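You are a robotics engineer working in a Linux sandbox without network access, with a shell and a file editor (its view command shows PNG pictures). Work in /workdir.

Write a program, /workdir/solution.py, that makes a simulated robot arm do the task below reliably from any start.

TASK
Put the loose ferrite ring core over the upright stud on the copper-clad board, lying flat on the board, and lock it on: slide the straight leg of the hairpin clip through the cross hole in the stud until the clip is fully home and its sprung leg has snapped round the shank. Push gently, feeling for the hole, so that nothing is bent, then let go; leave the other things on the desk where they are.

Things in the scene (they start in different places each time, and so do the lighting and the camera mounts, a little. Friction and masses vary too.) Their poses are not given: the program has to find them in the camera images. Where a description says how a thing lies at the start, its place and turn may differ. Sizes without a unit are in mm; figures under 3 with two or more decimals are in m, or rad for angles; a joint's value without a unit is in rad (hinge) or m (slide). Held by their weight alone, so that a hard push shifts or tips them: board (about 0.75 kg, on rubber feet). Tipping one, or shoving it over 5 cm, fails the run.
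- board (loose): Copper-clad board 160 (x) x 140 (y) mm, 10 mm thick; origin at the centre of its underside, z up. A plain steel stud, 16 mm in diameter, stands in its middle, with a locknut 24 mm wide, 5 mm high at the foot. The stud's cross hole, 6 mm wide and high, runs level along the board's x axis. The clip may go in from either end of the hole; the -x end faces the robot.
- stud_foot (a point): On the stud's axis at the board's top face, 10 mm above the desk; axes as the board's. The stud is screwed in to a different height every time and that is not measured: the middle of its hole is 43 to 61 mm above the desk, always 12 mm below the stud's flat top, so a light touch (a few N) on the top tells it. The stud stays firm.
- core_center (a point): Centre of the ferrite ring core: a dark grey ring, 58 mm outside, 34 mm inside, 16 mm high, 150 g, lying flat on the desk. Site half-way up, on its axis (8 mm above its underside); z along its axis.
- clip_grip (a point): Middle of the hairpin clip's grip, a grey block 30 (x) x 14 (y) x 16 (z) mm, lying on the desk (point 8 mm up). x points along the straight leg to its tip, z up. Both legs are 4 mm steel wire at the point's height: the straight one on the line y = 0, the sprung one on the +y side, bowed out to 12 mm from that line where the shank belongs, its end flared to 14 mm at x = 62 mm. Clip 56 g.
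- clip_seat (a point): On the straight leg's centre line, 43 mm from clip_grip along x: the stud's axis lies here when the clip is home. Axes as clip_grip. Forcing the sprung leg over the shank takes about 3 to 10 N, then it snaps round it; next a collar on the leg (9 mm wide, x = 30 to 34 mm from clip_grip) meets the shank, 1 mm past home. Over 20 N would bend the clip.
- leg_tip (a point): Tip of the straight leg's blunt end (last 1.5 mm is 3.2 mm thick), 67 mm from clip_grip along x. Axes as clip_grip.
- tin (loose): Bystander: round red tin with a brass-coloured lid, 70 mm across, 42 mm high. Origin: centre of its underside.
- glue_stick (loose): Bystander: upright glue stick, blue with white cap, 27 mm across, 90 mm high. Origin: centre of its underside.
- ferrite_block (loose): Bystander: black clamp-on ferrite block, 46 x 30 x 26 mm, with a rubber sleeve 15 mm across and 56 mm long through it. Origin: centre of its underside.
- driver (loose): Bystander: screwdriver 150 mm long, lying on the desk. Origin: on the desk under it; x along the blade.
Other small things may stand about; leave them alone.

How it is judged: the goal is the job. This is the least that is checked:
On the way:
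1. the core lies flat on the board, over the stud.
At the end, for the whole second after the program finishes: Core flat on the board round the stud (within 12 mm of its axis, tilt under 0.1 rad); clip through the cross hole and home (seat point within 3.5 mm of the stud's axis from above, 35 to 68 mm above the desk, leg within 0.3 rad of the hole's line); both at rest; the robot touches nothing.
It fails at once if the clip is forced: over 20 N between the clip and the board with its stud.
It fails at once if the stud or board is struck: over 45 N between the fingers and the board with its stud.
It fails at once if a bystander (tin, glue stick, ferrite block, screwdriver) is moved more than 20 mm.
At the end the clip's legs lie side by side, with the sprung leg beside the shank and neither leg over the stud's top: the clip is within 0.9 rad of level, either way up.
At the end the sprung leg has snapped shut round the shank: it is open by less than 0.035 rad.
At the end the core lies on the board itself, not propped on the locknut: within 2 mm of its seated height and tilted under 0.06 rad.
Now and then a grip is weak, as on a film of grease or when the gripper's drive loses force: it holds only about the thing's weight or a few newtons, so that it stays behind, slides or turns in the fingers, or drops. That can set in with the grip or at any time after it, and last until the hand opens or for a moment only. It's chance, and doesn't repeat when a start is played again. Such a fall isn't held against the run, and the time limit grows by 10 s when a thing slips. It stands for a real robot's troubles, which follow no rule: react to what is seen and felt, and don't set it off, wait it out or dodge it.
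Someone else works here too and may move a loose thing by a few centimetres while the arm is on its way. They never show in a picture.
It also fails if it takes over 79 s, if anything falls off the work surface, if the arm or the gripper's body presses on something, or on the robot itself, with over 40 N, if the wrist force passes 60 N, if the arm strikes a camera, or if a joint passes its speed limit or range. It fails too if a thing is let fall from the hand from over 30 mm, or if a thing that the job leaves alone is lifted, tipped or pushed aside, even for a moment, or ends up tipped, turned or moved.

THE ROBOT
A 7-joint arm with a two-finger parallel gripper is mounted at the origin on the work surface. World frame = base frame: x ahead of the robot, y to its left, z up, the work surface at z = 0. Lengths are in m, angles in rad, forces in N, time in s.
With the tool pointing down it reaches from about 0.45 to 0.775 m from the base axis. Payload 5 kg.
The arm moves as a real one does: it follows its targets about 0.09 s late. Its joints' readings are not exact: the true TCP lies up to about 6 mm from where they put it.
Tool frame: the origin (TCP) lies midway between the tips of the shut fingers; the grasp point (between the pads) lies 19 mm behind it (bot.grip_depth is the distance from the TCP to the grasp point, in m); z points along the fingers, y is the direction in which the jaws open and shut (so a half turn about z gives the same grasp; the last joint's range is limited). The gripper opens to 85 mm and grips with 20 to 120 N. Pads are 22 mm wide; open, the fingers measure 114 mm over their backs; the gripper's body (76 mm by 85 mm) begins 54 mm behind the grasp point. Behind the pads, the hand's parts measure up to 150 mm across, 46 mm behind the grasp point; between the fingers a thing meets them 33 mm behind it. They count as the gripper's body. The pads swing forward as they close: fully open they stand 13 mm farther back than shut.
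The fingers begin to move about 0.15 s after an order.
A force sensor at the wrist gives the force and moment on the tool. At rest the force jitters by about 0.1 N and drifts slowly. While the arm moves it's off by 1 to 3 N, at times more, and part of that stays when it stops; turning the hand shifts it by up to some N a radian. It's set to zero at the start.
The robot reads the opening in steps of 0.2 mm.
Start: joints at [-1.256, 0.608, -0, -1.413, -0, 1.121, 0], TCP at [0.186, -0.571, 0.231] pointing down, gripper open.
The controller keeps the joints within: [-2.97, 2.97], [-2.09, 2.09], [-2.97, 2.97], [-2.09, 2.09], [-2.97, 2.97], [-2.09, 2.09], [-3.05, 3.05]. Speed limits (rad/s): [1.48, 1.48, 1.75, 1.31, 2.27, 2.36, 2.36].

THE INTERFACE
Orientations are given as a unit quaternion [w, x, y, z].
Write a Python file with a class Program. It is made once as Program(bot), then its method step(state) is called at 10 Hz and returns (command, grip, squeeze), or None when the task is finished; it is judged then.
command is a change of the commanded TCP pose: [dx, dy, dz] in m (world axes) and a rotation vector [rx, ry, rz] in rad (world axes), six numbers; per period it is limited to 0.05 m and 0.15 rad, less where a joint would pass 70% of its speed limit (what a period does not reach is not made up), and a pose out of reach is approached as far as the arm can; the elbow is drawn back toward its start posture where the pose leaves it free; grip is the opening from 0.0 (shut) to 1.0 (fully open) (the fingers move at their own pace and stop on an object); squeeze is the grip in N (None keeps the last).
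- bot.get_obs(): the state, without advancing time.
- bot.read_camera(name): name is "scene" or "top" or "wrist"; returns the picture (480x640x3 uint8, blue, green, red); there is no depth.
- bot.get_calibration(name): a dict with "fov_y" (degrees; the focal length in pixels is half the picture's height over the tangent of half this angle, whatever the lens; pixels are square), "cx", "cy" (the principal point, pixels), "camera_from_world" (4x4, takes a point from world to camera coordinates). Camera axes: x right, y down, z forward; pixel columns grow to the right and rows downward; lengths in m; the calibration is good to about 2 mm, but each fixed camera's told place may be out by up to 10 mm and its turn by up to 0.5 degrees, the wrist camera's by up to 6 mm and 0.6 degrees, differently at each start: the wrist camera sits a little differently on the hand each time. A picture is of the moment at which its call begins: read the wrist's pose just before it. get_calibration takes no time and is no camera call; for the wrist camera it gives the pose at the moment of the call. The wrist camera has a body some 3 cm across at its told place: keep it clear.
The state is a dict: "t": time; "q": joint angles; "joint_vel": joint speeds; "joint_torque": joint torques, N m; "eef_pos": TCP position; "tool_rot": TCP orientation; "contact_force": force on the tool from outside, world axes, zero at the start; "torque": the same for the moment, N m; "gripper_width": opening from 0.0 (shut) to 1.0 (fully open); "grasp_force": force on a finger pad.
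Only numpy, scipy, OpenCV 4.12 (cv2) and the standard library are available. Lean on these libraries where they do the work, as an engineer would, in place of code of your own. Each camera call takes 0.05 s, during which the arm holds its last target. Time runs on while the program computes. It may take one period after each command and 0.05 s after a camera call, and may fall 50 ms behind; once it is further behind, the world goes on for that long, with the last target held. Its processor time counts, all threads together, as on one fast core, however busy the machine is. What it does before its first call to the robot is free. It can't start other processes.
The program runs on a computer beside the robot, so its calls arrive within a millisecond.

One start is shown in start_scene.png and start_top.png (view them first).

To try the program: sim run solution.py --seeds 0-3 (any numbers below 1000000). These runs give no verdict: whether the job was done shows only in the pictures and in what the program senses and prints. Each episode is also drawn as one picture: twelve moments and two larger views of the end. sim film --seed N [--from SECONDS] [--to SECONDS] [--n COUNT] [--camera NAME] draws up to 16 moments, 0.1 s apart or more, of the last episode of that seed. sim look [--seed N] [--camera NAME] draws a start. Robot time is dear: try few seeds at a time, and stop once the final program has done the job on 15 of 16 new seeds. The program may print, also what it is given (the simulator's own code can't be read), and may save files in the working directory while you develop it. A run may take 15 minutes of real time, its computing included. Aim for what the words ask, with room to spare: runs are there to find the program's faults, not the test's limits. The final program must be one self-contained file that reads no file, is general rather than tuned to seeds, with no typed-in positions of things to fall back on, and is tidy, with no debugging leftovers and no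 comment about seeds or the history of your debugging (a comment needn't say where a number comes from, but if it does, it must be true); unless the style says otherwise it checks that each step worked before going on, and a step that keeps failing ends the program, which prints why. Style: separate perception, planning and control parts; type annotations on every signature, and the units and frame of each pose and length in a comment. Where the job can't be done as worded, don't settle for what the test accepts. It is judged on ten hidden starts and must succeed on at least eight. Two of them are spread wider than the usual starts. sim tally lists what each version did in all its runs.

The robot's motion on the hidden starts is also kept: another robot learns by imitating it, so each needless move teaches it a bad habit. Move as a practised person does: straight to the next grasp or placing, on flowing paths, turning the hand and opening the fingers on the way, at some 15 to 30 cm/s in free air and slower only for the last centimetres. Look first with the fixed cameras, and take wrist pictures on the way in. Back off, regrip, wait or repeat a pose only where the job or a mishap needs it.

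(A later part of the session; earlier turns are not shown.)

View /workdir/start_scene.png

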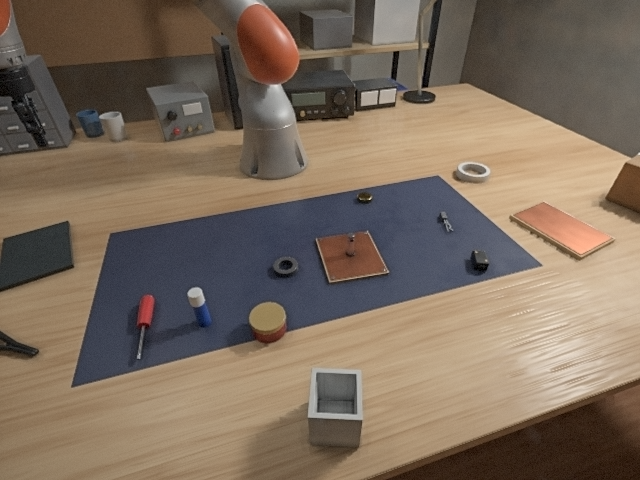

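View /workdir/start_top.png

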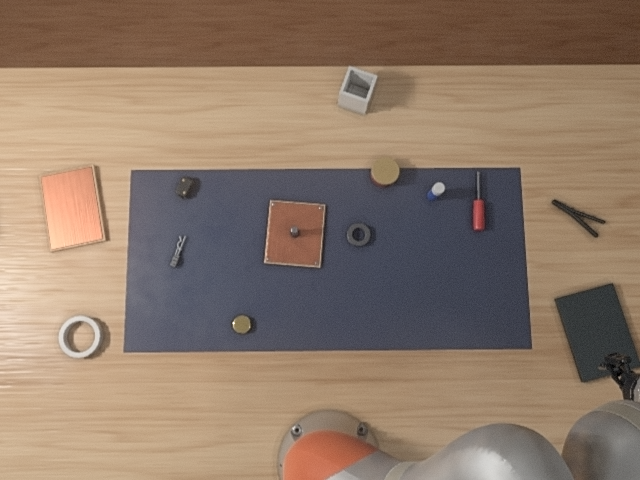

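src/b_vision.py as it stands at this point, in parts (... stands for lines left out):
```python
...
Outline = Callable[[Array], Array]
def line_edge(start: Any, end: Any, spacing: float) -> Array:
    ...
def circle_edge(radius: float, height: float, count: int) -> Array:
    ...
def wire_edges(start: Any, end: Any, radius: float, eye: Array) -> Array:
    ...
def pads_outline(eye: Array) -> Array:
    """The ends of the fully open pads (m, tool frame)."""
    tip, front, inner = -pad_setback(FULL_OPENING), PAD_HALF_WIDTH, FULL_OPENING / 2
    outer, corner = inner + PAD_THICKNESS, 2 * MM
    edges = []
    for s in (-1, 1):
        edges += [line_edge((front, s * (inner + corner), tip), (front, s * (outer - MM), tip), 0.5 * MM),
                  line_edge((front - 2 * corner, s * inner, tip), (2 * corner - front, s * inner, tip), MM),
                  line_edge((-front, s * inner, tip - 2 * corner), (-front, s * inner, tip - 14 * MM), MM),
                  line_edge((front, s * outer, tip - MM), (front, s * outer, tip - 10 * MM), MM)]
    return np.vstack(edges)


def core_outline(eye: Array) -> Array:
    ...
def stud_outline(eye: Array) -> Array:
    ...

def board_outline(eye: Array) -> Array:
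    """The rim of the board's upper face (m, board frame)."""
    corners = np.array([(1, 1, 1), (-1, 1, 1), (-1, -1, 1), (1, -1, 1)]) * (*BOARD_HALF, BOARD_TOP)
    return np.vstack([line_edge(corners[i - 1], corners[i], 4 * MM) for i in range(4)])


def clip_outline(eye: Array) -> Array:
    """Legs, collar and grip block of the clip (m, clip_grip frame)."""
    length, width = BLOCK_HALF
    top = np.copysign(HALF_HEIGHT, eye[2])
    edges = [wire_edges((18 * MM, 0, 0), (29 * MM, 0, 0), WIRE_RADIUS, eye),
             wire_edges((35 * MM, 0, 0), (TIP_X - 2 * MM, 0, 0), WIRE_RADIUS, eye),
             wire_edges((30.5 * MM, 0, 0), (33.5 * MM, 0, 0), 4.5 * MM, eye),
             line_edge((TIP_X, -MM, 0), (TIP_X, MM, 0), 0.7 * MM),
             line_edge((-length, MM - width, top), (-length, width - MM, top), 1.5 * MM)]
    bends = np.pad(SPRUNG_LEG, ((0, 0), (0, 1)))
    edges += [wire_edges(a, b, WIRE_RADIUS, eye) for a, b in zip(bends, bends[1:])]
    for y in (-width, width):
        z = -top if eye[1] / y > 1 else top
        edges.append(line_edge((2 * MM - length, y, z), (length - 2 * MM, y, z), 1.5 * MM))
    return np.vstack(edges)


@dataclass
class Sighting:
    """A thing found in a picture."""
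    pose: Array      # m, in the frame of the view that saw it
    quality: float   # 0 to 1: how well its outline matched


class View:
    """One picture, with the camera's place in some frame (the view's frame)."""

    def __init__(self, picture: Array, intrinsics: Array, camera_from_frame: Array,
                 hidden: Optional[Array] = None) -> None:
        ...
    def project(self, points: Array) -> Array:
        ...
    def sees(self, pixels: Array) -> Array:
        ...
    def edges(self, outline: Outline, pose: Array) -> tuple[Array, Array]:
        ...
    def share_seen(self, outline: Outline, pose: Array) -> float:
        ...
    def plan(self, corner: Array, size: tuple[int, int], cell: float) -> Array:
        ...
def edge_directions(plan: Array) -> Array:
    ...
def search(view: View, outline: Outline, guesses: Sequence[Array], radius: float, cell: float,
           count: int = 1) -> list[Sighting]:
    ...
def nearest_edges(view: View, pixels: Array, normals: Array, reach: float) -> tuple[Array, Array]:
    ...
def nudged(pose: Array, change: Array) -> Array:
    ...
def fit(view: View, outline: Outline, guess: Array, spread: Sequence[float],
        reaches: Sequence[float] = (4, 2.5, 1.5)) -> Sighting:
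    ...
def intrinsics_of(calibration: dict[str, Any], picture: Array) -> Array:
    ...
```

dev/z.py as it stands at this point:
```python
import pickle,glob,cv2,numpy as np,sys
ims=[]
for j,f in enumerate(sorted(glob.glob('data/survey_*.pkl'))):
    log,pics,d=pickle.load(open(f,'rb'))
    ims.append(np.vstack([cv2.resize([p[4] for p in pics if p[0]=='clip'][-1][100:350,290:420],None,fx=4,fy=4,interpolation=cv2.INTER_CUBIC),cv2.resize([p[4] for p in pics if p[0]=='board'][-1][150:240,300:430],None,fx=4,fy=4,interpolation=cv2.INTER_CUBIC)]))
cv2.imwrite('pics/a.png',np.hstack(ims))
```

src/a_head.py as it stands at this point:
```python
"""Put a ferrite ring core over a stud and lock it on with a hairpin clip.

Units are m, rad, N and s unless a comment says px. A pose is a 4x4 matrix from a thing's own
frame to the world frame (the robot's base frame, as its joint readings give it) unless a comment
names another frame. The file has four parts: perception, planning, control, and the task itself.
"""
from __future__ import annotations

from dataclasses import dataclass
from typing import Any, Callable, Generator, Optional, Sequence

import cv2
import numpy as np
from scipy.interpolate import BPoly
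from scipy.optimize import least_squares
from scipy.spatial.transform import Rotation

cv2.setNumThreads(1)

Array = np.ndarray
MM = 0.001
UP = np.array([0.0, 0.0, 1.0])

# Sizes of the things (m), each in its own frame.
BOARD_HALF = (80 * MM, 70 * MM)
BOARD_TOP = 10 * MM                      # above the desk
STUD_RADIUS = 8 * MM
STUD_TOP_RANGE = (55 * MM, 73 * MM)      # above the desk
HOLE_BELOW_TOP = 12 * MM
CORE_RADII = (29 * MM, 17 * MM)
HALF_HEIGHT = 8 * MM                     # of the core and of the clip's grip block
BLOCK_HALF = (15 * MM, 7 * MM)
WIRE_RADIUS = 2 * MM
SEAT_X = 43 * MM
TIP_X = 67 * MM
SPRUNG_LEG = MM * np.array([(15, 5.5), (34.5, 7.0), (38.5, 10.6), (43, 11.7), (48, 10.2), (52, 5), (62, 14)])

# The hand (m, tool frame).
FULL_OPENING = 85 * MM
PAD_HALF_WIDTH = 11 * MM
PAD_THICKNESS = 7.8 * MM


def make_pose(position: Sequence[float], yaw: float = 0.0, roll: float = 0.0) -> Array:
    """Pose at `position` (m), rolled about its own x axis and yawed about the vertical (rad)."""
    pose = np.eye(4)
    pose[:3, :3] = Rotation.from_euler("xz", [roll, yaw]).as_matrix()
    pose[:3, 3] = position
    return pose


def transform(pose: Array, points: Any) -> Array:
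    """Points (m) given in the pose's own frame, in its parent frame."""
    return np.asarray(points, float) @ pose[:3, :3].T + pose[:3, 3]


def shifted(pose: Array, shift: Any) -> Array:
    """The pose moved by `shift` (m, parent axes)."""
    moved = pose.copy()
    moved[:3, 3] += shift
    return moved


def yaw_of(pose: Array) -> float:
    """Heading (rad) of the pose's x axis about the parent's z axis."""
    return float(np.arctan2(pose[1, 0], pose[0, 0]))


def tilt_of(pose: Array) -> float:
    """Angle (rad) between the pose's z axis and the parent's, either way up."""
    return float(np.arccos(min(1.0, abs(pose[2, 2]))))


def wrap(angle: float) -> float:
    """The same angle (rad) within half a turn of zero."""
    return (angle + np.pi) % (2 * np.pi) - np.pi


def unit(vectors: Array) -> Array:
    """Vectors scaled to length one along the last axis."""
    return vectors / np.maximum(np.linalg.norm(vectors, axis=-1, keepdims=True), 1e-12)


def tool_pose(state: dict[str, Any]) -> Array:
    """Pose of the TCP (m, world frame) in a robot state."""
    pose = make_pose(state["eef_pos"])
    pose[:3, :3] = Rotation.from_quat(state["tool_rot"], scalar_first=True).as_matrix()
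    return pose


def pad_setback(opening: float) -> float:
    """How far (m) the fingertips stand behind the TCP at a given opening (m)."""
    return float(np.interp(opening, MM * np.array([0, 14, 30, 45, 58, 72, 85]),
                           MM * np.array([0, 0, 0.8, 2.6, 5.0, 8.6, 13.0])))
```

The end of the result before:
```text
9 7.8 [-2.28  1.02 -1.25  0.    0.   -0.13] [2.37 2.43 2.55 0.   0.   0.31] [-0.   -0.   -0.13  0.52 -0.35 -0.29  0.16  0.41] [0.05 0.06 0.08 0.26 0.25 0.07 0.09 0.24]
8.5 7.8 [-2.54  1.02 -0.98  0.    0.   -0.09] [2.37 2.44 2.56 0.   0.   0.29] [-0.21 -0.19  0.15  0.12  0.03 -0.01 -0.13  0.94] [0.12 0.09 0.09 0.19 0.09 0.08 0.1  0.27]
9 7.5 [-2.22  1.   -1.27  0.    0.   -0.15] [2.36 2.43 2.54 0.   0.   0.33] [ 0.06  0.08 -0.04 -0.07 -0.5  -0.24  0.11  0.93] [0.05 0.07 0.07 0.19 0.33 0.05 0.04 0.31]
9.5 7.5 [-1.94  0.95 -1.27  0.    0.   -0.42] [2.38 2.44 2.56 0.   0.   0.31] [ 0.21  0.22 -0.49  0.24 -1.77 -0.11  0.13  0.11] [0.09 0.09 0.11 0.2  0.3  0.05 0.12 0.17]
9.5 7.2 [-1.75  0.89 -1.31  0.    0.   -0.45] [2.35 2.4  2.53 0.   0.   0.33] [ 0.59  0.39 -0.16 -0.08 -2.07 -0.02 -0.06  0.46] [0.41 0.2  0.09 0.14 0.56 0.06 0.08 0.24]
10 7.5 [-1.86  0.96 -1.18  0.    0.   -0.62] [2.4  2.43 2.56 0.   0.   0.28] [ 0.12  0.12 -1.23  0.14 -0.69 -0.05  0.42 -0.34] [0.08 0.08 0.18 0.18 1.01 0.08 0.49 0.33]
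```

```bash
cd /workdir; python3 - <<'E'
s=open('src/b_vision.py').read()
a=s.index('    tip, front, inner = -pad');b=s.index('    return np.vstack(edges)',a)
s=s[:a]+'''    tip, front, back = -pad_setback(FULL_OPENING), PAD_HALF_WIDTH, -8.8 * MM   # the rubber face is narrower
    edges = []
    for side in (-1, 1):
        inner, outer = side * FULL_OPENING / 2, side * (FULL_OPENING / 2 + PAD_THICKNESS)
        edges += [line_edge((front, inner + side * 2 * MM, tip), (front, outer - side * MM, tip), 0.5 * MM),
                  line_edge((7 * MM, inner, tip), (-6 * MM, inner, tip), MM),
                  line_edge((back, inner, tip - 5 * MM), (back, inner, tip - 20 * MM), MM),
                  line_edge((front, outer, tip - MM), (front, outer, tip - 8 * MM), MM)]
'''+s[b:]
open('src/b_vision.py','w').write(s)
E
sed -i 's/PAD_THICKNESS = 7.8/PAD_THICKNESS = 7.7/' src/a_head.py
cat > dev/t3.py <<'E'
exec(open('dev/u.py').read())
ims=[];pl=[]
for f in sorted(glob.glob('data/survey_*')):
    log,pics,d=pickle.load(open(f,'rb'));print(f)
    _,_,o,cal,im=pics[1];K=intrinsics_of(cal,im);C=cal['camera_from_world']@tool_pose(o);v=View(im,K,C)
    s=search(v,pads_outline,[make_pose([0,0,z*MM]) for z in (0,-3,3,-6,6)],12*MM,.5*MM)[0];g=fit(v,pads_outline,s.pose,[3*MM]*3+[1e-4,1e-4,.006]);C=C@g.pose;print(desc(g.pose))
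    for tag,c,o,cal,im in pics[2:]:
        if c!='wrist':continue
        k=tag.replace('_mv','').replace('up','');v=View(im,K,C@np.linalg.inv(tool_pose(o)));xy,a=d[k]
        ol={'core':core_outline,'clip':clip_outline,'board':board_outline}[k];z=0 if k=='board' else .008
        t=time.time();s=search(v,ol,[make_pose([*xy,z],a+da) for da in ((0,) if k=='core' else np.arange(-3,4)*.06)],.05,.002 if k=='board' else .001)[0];t1=time.time()
        g=fit(v,ol,s.pose,[.003]*3+[1e-4,1e-4,1e-4 if k=='core' else .04]);print(tag,round(o['eef_pos'][2],3),round(s.quality,2),round(g.quality,2),desc(g.pose),round(t1-t,3))
        if tag==k: last=(v,ol,g.pose)
        if tag==k+'up':
            ims.append(draw(*last,k=2 if k=='board' else 4))
            if k=='clip':
                v,_,P=last;v2=View(v.picture,K,np.vstack([np.linalg.inv(K)@v.projection,[0,0,0,1]])@P)
                im=v2.plan(np.array([-.02,-.015,0]),(950,380),1e-4).astype('u1')
                for x in range(0,950,50): cv2.line(im,(x,0),(x,380),(0,255,255) if x%100==0 else (0,120,120),1)
                for y in range(0,380,50): cv2.line(im,(0,y),(950,y),(0,0,255) if y==150 else (0,120,120),1)
                pl.append(cv2.resize(im,None,fx=1.5,fy=1.5))
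sheet(ims,3);sheet(pl,1,'pics/b.png')
E
python3 dev/t3.py
```

View /workdir/pics/a.png

View /workdir/pics/b.png

```text
data/survey_02062.pkl
[-3.78 -2.83 -1.42  0.   -0.   -0.36]
clip_mv 0.161 0.65 0.7 [ 491.72 -153.12    6.16    0.      0.    -26.93] 0.051
clip 0.13 0.75 0.79 [ 489.86 -154.8     4.32   -0.      0.    -28.1 ] 0.035
clip_mv 0.115 0.76 0.79 [ 489.97 -154.92    4.72   -0.      0.    -28.13] 0.041
clip 0.07 0.75 0.78 [ 489.75 -155.      4.44   -0.      0.    -28.19] 0.035
clip_mv 0.061 0.76 0.76 [ 489.73 -155.04    4.46   -0.      0.    -28.19] 0.034
clip 0.035 0.74 0.75 [ 489.99 -155.26    5.08   -0.      0.    -28.17] 0.035
clipup_mv 0.077 0.76 0.78 [ 489.68 -154.88    4.03   -0.      0.    -28.21] 0.04
clipup 0.13 0.73 0.77 [ 489.73 -154.6     3.79   -0.      0.    -28.14] 0.034
board_mv 0.136 0.85 1.0 [561.63 103.84  -0.16   0.     0.    22.52] 0.021
board 0.14 0.86 1.0 [561.01 103.84  -0.68   0.     0.    22.55] 0.02
board_mv 0.127 0.85 1.0 [561.03 103.83  -0.79   0.     0.    22.55] 0.027
board 0.09 0.8 0.97 [561.41 103.94  -0.73   0.     0.    22.52] 0.027
boardup_mv 0.1 0.84 1.0 [561.25 103.95  -0.71   0.     0.    22.54] 0.021
boardup 0.13 0.85 1.0 [561.04 104.03  -0.72   0.     0.    22.54] 0.022
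core_mv 0.13 0.77 0.81 [469.55 428.37   6.37  -0.     0.    -0.  ] 0.006
core 0.13 0.69 0.61 [471.02 426.5    8.86  -0.     0.    -0.  ] 0.006
core_mv 0.1 0.7 0.52 [470.22 425.96   6.96   0.     0.     0.  ] 0.006
core 0.06 0.71 0.54 [470.12 425.83   7.3    0.     0.     0.  ] 0.005
coreup_mv 0.09 0.69 0.57 [470.54 426.03   7.57   0.     0.     0.  ] 0.006
coreup 0.13 0.7 0.6 [471.01 426.46   8.8   -0.     0.    -0.  ] 0.004
data/survey_02958.pkl
[ 2.54  2.61  2.37 -0.    0.    0.21]
core_mv 0.161 0.76 0.97 [435.9  -99.98   3.23   0.     0.     0.  ] 0.005
core 0.13 0.75 0.65 [ 434.82 -103.45    2.41   -0.     -0.     -0.  ] 0.004
core_mv 0.1 0.75 0.56 [ 434.51 -103.56    2.99   -0.     -0.      0.  ] 0.004
core 0.06 0.75 0.62 [ 435.05 -103.35    4.99    0.     -0.      0.  ] 0.005
coreup_mv 0.09 0.75 0.54 [ 434.93 -103.29    4.2     0.     -0.      0.  ] 0.006
coreup 0.13 0.76 0.59 [ 435.51 -103.02    4.32   -0.     -0.     -0.  ] 0.004
board_mv 0.136 0.63 1.0 [656.8   26.56  -0.2   -0.     0.   -11.52] 0.016
board 0.14 0.85 0.87 [654.82  25.81  -4.29   0.    -0.   -11.45] 0.017
board_mv 0.127 0.85 0.95 [654.85  25.76  -4.29   0.    -0.   -11.48] 0.021
board 0.09 0.76 0.93 [655.26  25.81  -3.37   0.    -0.   -11.48] 0.021
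boardup_mv 0.1 0.78 0.91 [655.14  25.84  -3.49   0.    -0.   -11.48] 0.018
boardup 0.13 0.85 0.88 [654.86  25.86  -4.1    0.    -0.   -11.43] 0.017
clip_mv 0.13 0.59 0.78 [407.88 373.84 -14.8   -0.     0.     2.07] 0.042
clip 0.13 0.77 0.8 [417.03 365.31   4.02  -0.     0.     1.65] 0.047
clip_mv 0.115 0.77 0.81 [416.96 365.25   4.15  -0.     0.     1.7 ] 0.039
clip 0.07 0.76 0.82 [417.03 365.38   4.91  -0.     0.     1.7 ] 0.038
clip_mv 0.061 0.74 0.85 [417.01 365.39   5.    -0.     0.     1.7 ] 0.037
clip 0.035 0.74 0.85 [417.13 365.49   5.63  -0.     0.     1.66] 0.034
clipup_mv 0.077 0.75 0.83 [417.12 365.37   4.99  -0.     0.     1.72] 0.049
clipup 0.13 0.77 0.81 [416.96 365.34   4.25  -0.     0.     1.66] 0.067
data/survey_28308.pkl
[-4.73  2.98 -1.85  0.   -0.   -0.64]
core_mv 0.16 0.77 0.72 [ 538.85 -206.74    5.19    0.     -0.     -0.  ] 0.005
core 0.13 0.75 0.7 [ 534.85 -209.14    3.04    0.     -0.      0.  ] 0.005
core_mv 0.1 0.75 0.65 [ 534.85 -209.47    3.75   -0.      0.      0.  ] 0.005
core 0.06 0.77 0.55 [ 535.58 -210.04    5.9    -0.      0.     -0.  ] 0.005
coreup_mv 0.09 0.76 0.65 [ 534.96 -209.61    4.22    0.      0.      0.  ] 0.005
coreup 0.13 0.75 0.71 [ 534.71 -208.99    2.67   -0.      0.     -0.  ] 0.005
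board_mv 0.137 0.83 0.93 [572.26  43.41   1.34   0.     0.   -25.86] 0.018
board 0.14 0.91 1.0 [571.19  43.15  -0.22   0.     0.   -25.88] 0.02
board_mv 0.127 0.91 1.0 [571.19  43.02  -0.31   0.     0.   -25.87] 0.019
board 0.09 0.81 0.95 [571.35  42.7   -0.28   0.     0.   -25.89] 0.023
boardup_mv 0.1 0.84 0.97 [571.3   42.67  -0.25   0.     0.   -25.9 ] 0.025
boardup 0.13 0.9 1.0 [571.2   43.02  -0.2    0.     0.   -25.88] 0.024
clip_mv 0.13 0.68 0.65 [512.42 290.56   3.02   0.    -0.    22.64] 0.046
clip 0.13 0.73 0.79 [512.   287.04   2.71  -0.     0.    22.65] 0.045
clip_mv 0.115 0.73 0.77 [512.24 286.99   3.44  -0.     0.    22.68] 0.043
clip 0.07 0.72 0.72 [512.86 286.84   5.27   0.     0.    22.75] 0.04
clip_mv 0.061 0.73 0.7 [512.96 286.8    5.6    0.     0.    22.75] 0.035
clip 0.035 0.69 0.73 [513.35 286.7    6.73   0.     0.    22.77] 0.038
clipup_mv 0.077 0.73 0.74 [512.72 286.92   5.15   0.     0.    22.73] 0.038
clipup 0.13 0.73 0.74 [511.91 287.21   2.61  -0.     0.    22.57] 0.041
```

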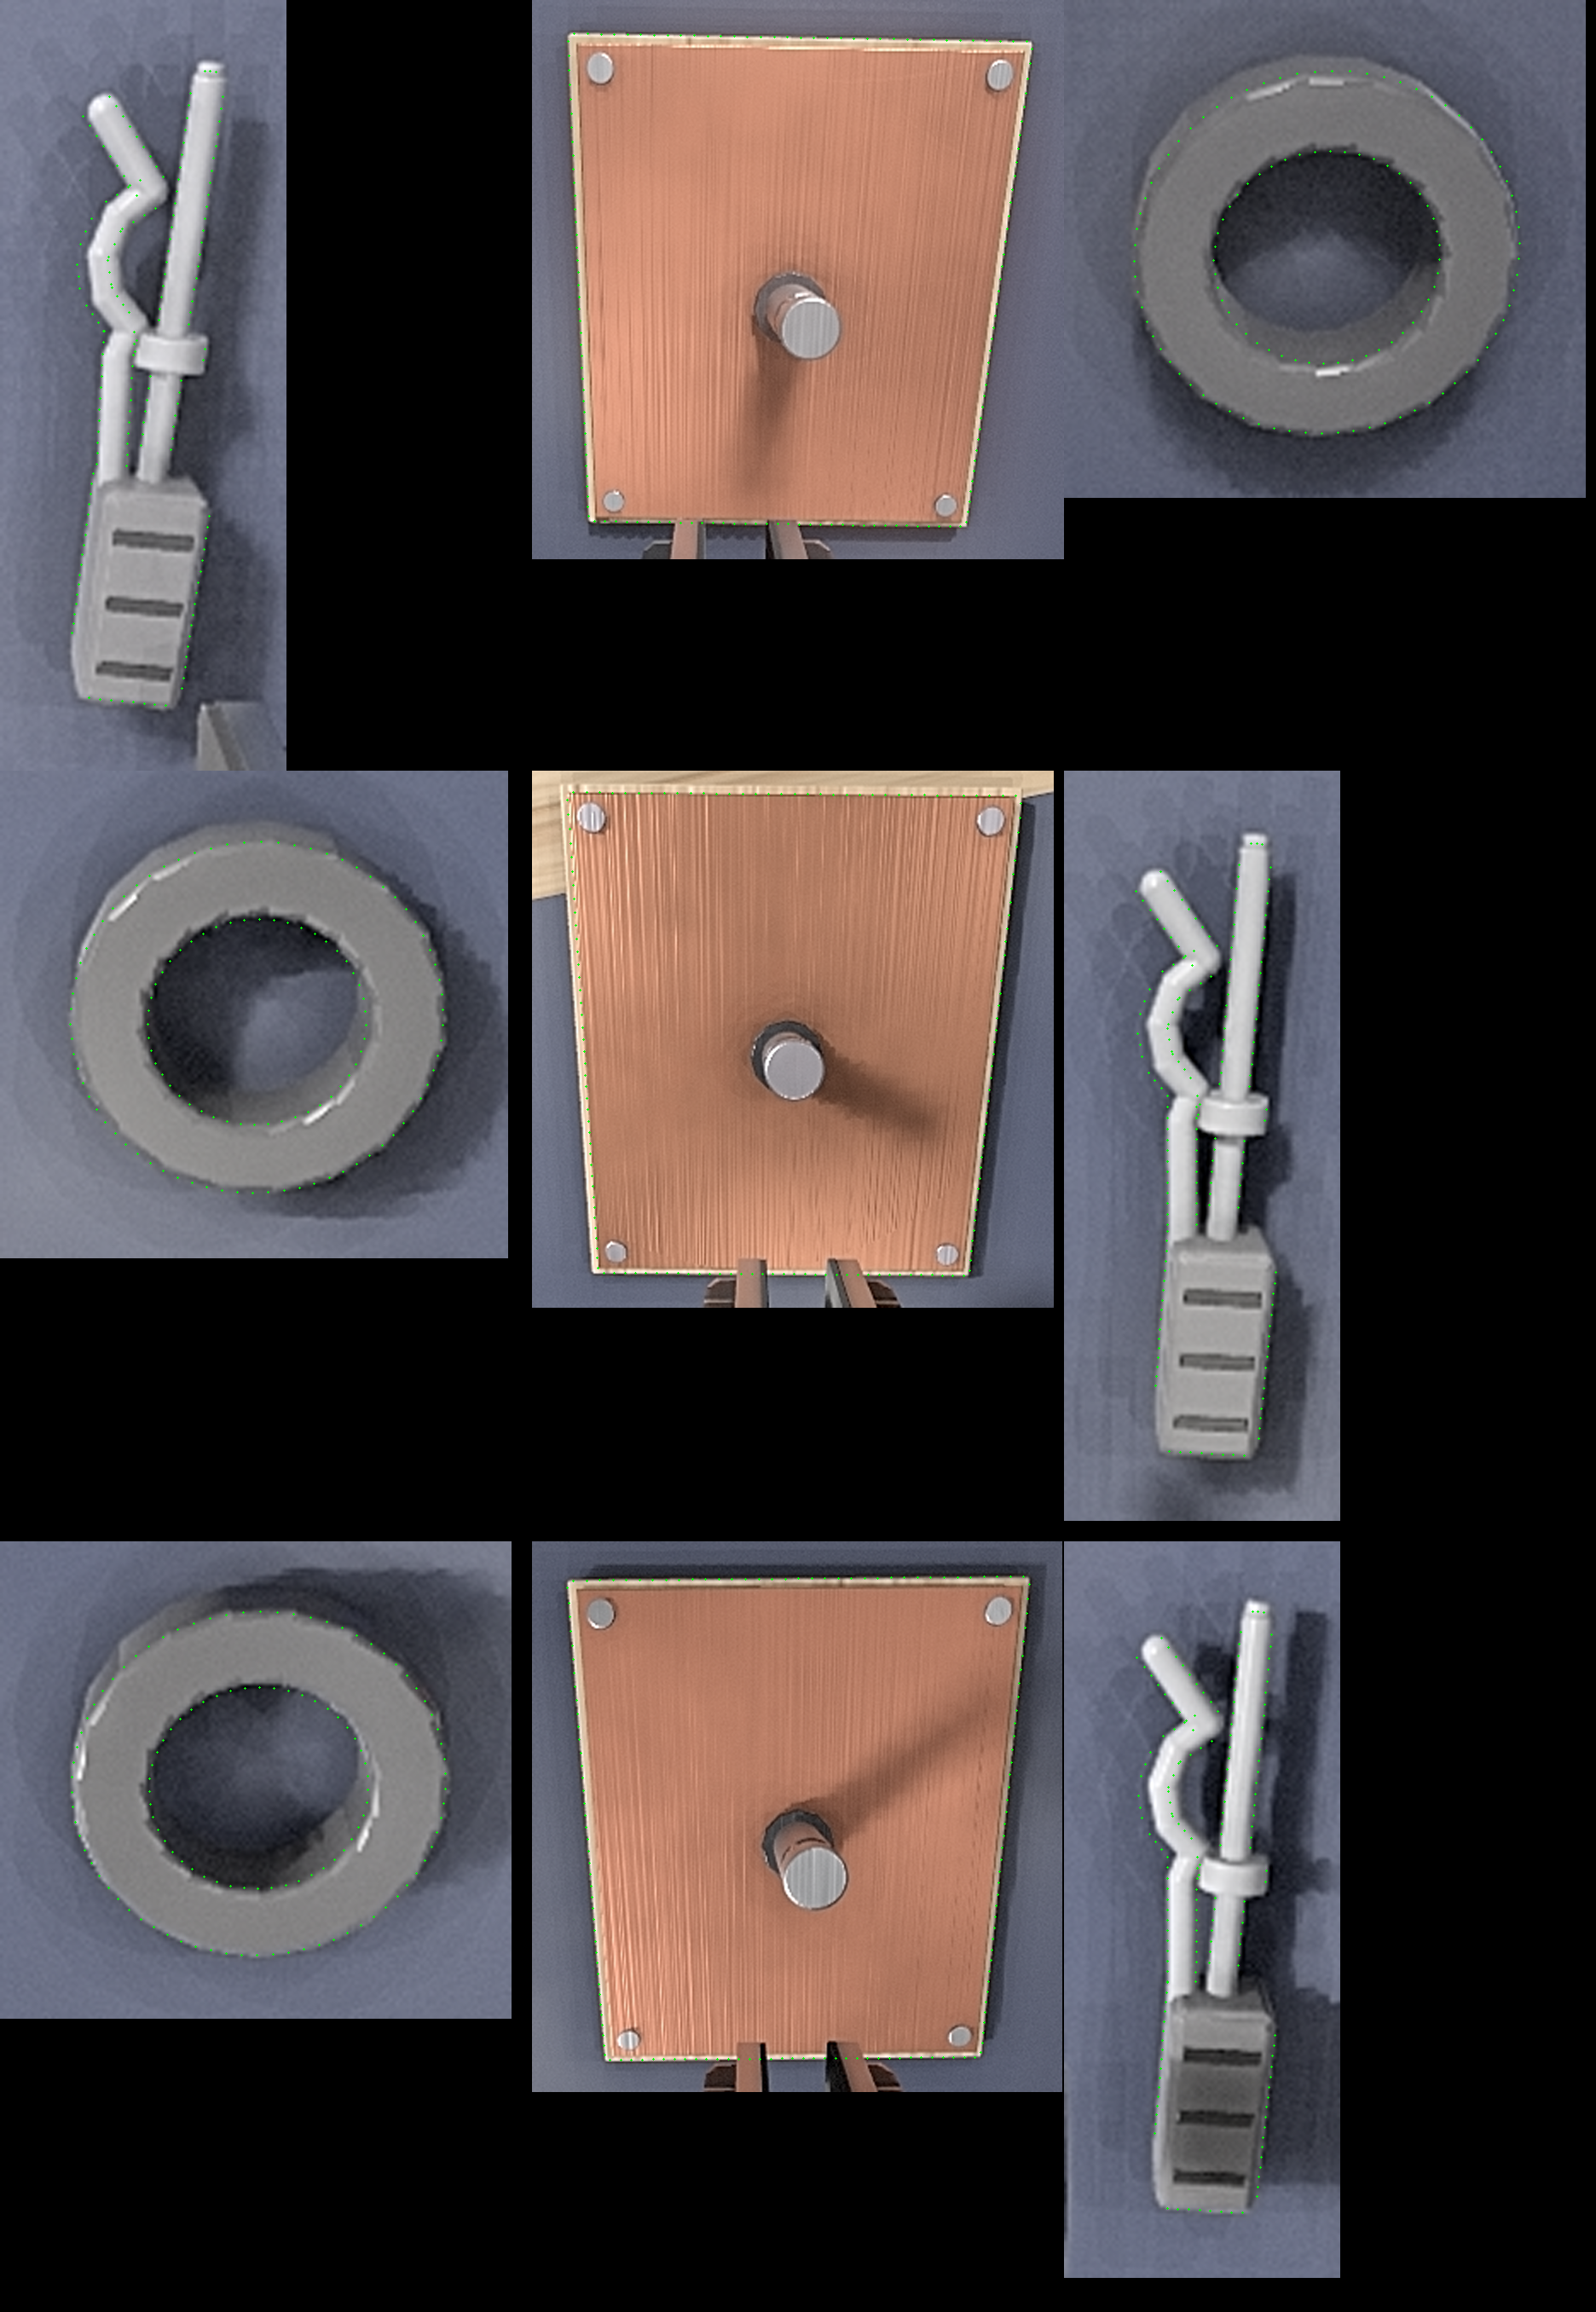

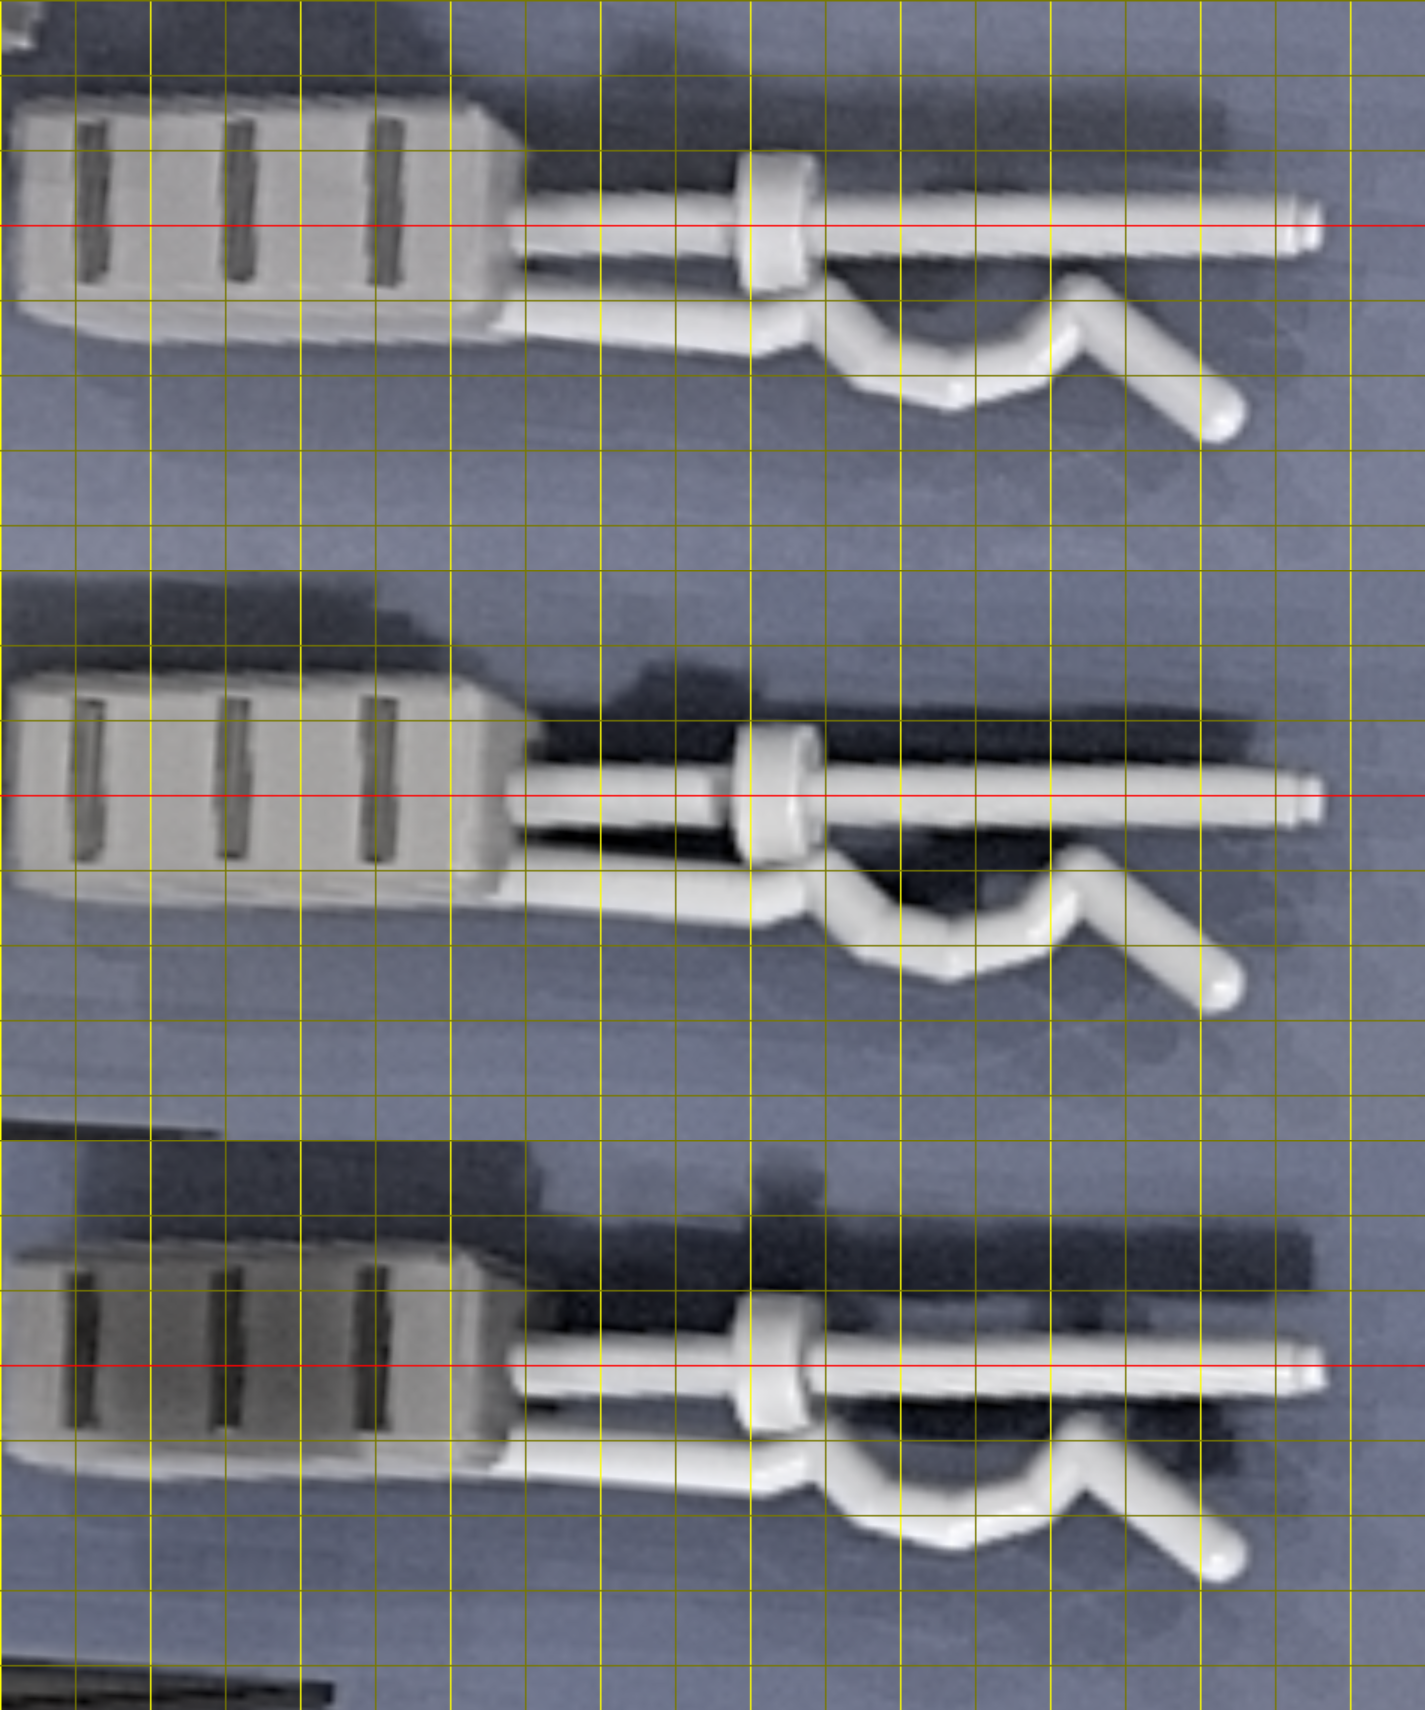

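```bash
cd /workdir; python3 - <<'E'
s=open('src/a_head.py').read()
import re
s=re.sub(r'SPRUNG_LEG = .*','SPRUNG_LEG = MM * np.array([(17, 5.8), (31, 6.6), (34.3, 5), (38, 8.7), (43, 10), (48, 8.7), (51.7, 5), (60, 12)])',s)
s=s.replace('CORE_RADII = (29 * MM, 17 * MM)','CORE_RADIUS = 29 * MM\nCORE_RIMS = (28.5 * MM, 17.5 * MM)       # radii of its flat face, inside the rounded edges')
s=s.replace('BOARD_TOP =','BOARD_MARGIN = 3 * MM                    # bare strip round the copper\nBOARD_TOP =')
open('src/a_head.py','w').write(s)
s=open('src/b_vision.py').read()
s=s.replace('CORE_RADII','CORE_RIMS')
a=s.index('    """The rim of the board');b=s.index('\n\n\ndef clip_outline')
s=s[:a]+'''    """The rims of the board's upper face and of its copper (m, board frame)."""
    edges = []
    for inset in (0.0, BOARD_MARGIN):
        corners = np.array([(1, 1, 1), (-1, 1, 1), (-1, -1, 1), (1, -1, 1)]) * (
            BOARD_HALF[0] - inset, BOARD_HALF[1] - inset, BOARD_TOP)
        edges += [line_edge(corners[i - 1], corners[i], 5 * MM) for i in range(4)]
    return np.vstack(edges)'''+s[b:]
a=s.index('    length, width = BLOCK_HALF');b=s.index('\n\n\n@dataclass')
s=s[:a]+'''    length, width = BLOCK_HALF
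    top = np.copysign(HALF_HEIGHT - 0.5 * MM, eye[2])   # the block's edges are rounded
    edges = [wire_edges((18 * MM, 0, 0), (28 * MM, 0, 0), WIRE_RADIUS, eye),
             wire_edges((36 * MM, 0, 0), (TIP_X - 2 * MM, 0, 0), WIRE_RADIUS, eye),
             wire_edges((30.5 * MM, 0, 0), (33.5 * MM, 0, 0), 4.5 * MM, eye),
             line_edge((TIP_X, -MM, 0), (TIP_X, MM, 0), 0.5 * MM),
             line_edge((-length, 2 * MM - width, top), (-length, width - 2 * MM, top), 1.5 * MM)]
    bends = np.pad(SPRUNG_LEG, ((0, 0), (0, 1)))
    edges += [wire_edges(a, b, WIRE_RADIUS, eye) for a, b in zip(bends, bends[1:])]
    for y in (-width, width):
        z = -top if eye[1] / y > 1 else top
        edges.append(line_edge((2 * MM - length, y, z), (length - 2 * MM, y, z), 1.5 * MM))
    if eye[2] > 0:   # three dark grooves across the upper face
        edges += [line_edge((x, -4 * MM, HALF_HEIGHT), (x, 4 * MM, HALF_HEIGHT), 2 * MM)
                  for x in MM * np.array([-10, -8, -1, 1, 8, 10])]
    return np.vstack(edges)'''+s[b:]
open('src/b_vision.py','w').write(s)
E
sed -i "s/ims.append(draw(\*last,k=2 if k=='board' else 4))/ims.append(draw(*last,k=3 if k=='board' else 4)[:700,:600])/" dev/t3.py; python3 dev/t3.py | grep -v up
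```

View /workdir/pics/a.png

```text
data/survey_02062.pkl
[-3.78 -2.83 -1.42  0.   -0.   -0.36]
clip_mv 0.161 0.68 0.65 [ 490.91 -155.     10.34    0.     -0.    -27.28] 0.038
clip 0.13 0.79 0.86 [ 490.07 -154.51    8.45   -0.     -0.    -28.11] 0.037
clip_mv 0.115 0.79 0.9 [ 490.11 -154.58    8.53   -0.     -0.    -28.12] 0.036
clip 0.07 0.78 0.84 [ 490.57 -154.83    9.36   -0.     -0.    -28.02] 0.032
clip_mv 0.061 0.78 0.83 [ 490.57 -154.85    9.57   -0.     -0.    -28.02] 0.034
clip 0.035 0.77 0.82 [ 490.82 -155.03    9.74   -0.      0.    -27.99] 0.052
board_mv 0.136 0.8 0.86 [561.66 103.81   0.01   0.     0.    22.5 ] 0.018
board 0.14 0.8 0.67 [560.82 103.85  -0.36   0.     0.    22.59] 0.019
board_mv 0.127 0.81 0.74 [560.89 103.83  -0.51   0.     0.    22.58] 0.021
board 0.09 0.76 0.73 [561.09 104.26  -0.08   0.     0.    22.51] 0.024
core_mv 0.13 0.79 0.93 [470.33 427.43   8.54  -0.     0.    -0.  ] 0.005
core 0.13 0.72 0.81 [469.49 425.81   6.54   0.    -0.     0.  ] 0.005
core_mv 0.1 0.72 0.79 [469.76 425.96   7.23   0.    -0.     0.  ] 0.005
core 0.06 0.73 0.79 [470.19 426.08   8.16   0.    -0.     0.  ] 0.005
data/survey_02958.pkl
[ 2.54  2.61  2.37 -0.    0.    0.21]
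core_mv 0.161 0.8 0.97 [ 436.39 -101.67    6.05    0.     -0.      0.  ] 0.004
core 0.13 0.79 0.92 [ 435.41 -103.45    5.26   -0.     -0.     -0.  ] 0.005
core_mv 0.1 0.78 0.89 [ 435.37 -103.51    5.42   -0.     -0.     -0.  ] 0.005
core 0.06 0.77 0.81 [ 435.85 -103.4     6.44   -0.     -0.     -0.  ] 0.005
board_mv 0.136 0.58 0.71 [653.99  26.95   0.27   0.     0.   -11.57] 0.017
board 0.14 0.79 0.68 [654.08  27.38   0.58  -0.     0.   -11.58] 0.016
board_mv 0.127 0.79 0.64 [654.12  27.41   0.5    0.     0.   -11.59] 0.023
board 0.09 0.69 0.71 [656.96  26.93   0.47  -0.     0.   -11.56] 0.017
clip_mv 0.13 0.56 0.59 [415.84 367.84   5.67   0.     0.     1.64] 0.034
clip 0.13 0.8 0.92 [417.49 365.6    9.42  -0.    -0.     1.71] 0.031
clip_mv 0.115 0.79 0.89 [417.46 365.56   9.43  -0.    -0.     1.73] 0.033
clip 0.07 0.79 0.89 [417.79 365.74  10.17  -0.    -0.     1.81] 0.034
clip_mv 0.061 0.78 0.9 [417.79 365.76  10.19  -0.     0.     1.81] 0.047
clip 0.035 0.78 0.83 [417.88 365.85  10.1   -0.     0.     1.81] 0.074
data/survey_28308.pkl
[-4.73  2.98 -1.85  0.   -0.   -0.64]
core_mv 0.16 0.84 0.93 [ 538.91 -208.33    8.11    0.     -0.     -0.  ] 0.004
core 0.13 0.8 0.95 [ 535.73 -209.18    6.18    0.     -0.      0.  ] 0.004
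core_mv 0.1 0.8 0.93 [ 535.96 -209.48    6.83    0.     -0.      0.  ] 0.004
core 0.06 0.82 0.89 [ 536.61 -209.89    8.13    0.      0.      0.  ] 0.004
board_mv 0.137 0.72 0.67 [572.17  43.18   1.65   0.     0.   -25.83] 0.018
board 0.14 0.83 0.71 [571.15  43.18   0.12   0.     0.   -25.78] 0.016
board_mv 0.127 0.82 0.79 [571.05  43.07  -0.1    0.     0.   -25.8 ] 0.016
board 0.09 0.73 0.78 [571.36  42.69  -0.05   0.     0.   -25.87] 0.017
clip_mv 0.13 0.71 0.74 [513.02 289.54   6.13   0.    -0.    22.67] 0.032
clip 0.13 0.77 0.88 [512.98 287.74   8.32  -0.     0.    22.84] 0.035
clip_mv 0.115 0.77 0.82 [513.03 287.62   8.3   -0.     0.    22.82] 0.056
clip 0.07 0.77 0.76 [513.76 287.51   9.43  -0.     0.    22.87] 0.056
clip_mv 0.061 0.76 0.74 [513.87 287.51   9.63  -0.     0.    22.89] 0.036
clip 0.035 0.71 0.74 [514.32 287.45  10.12  -0.    -0.    22.88] 0.036
```

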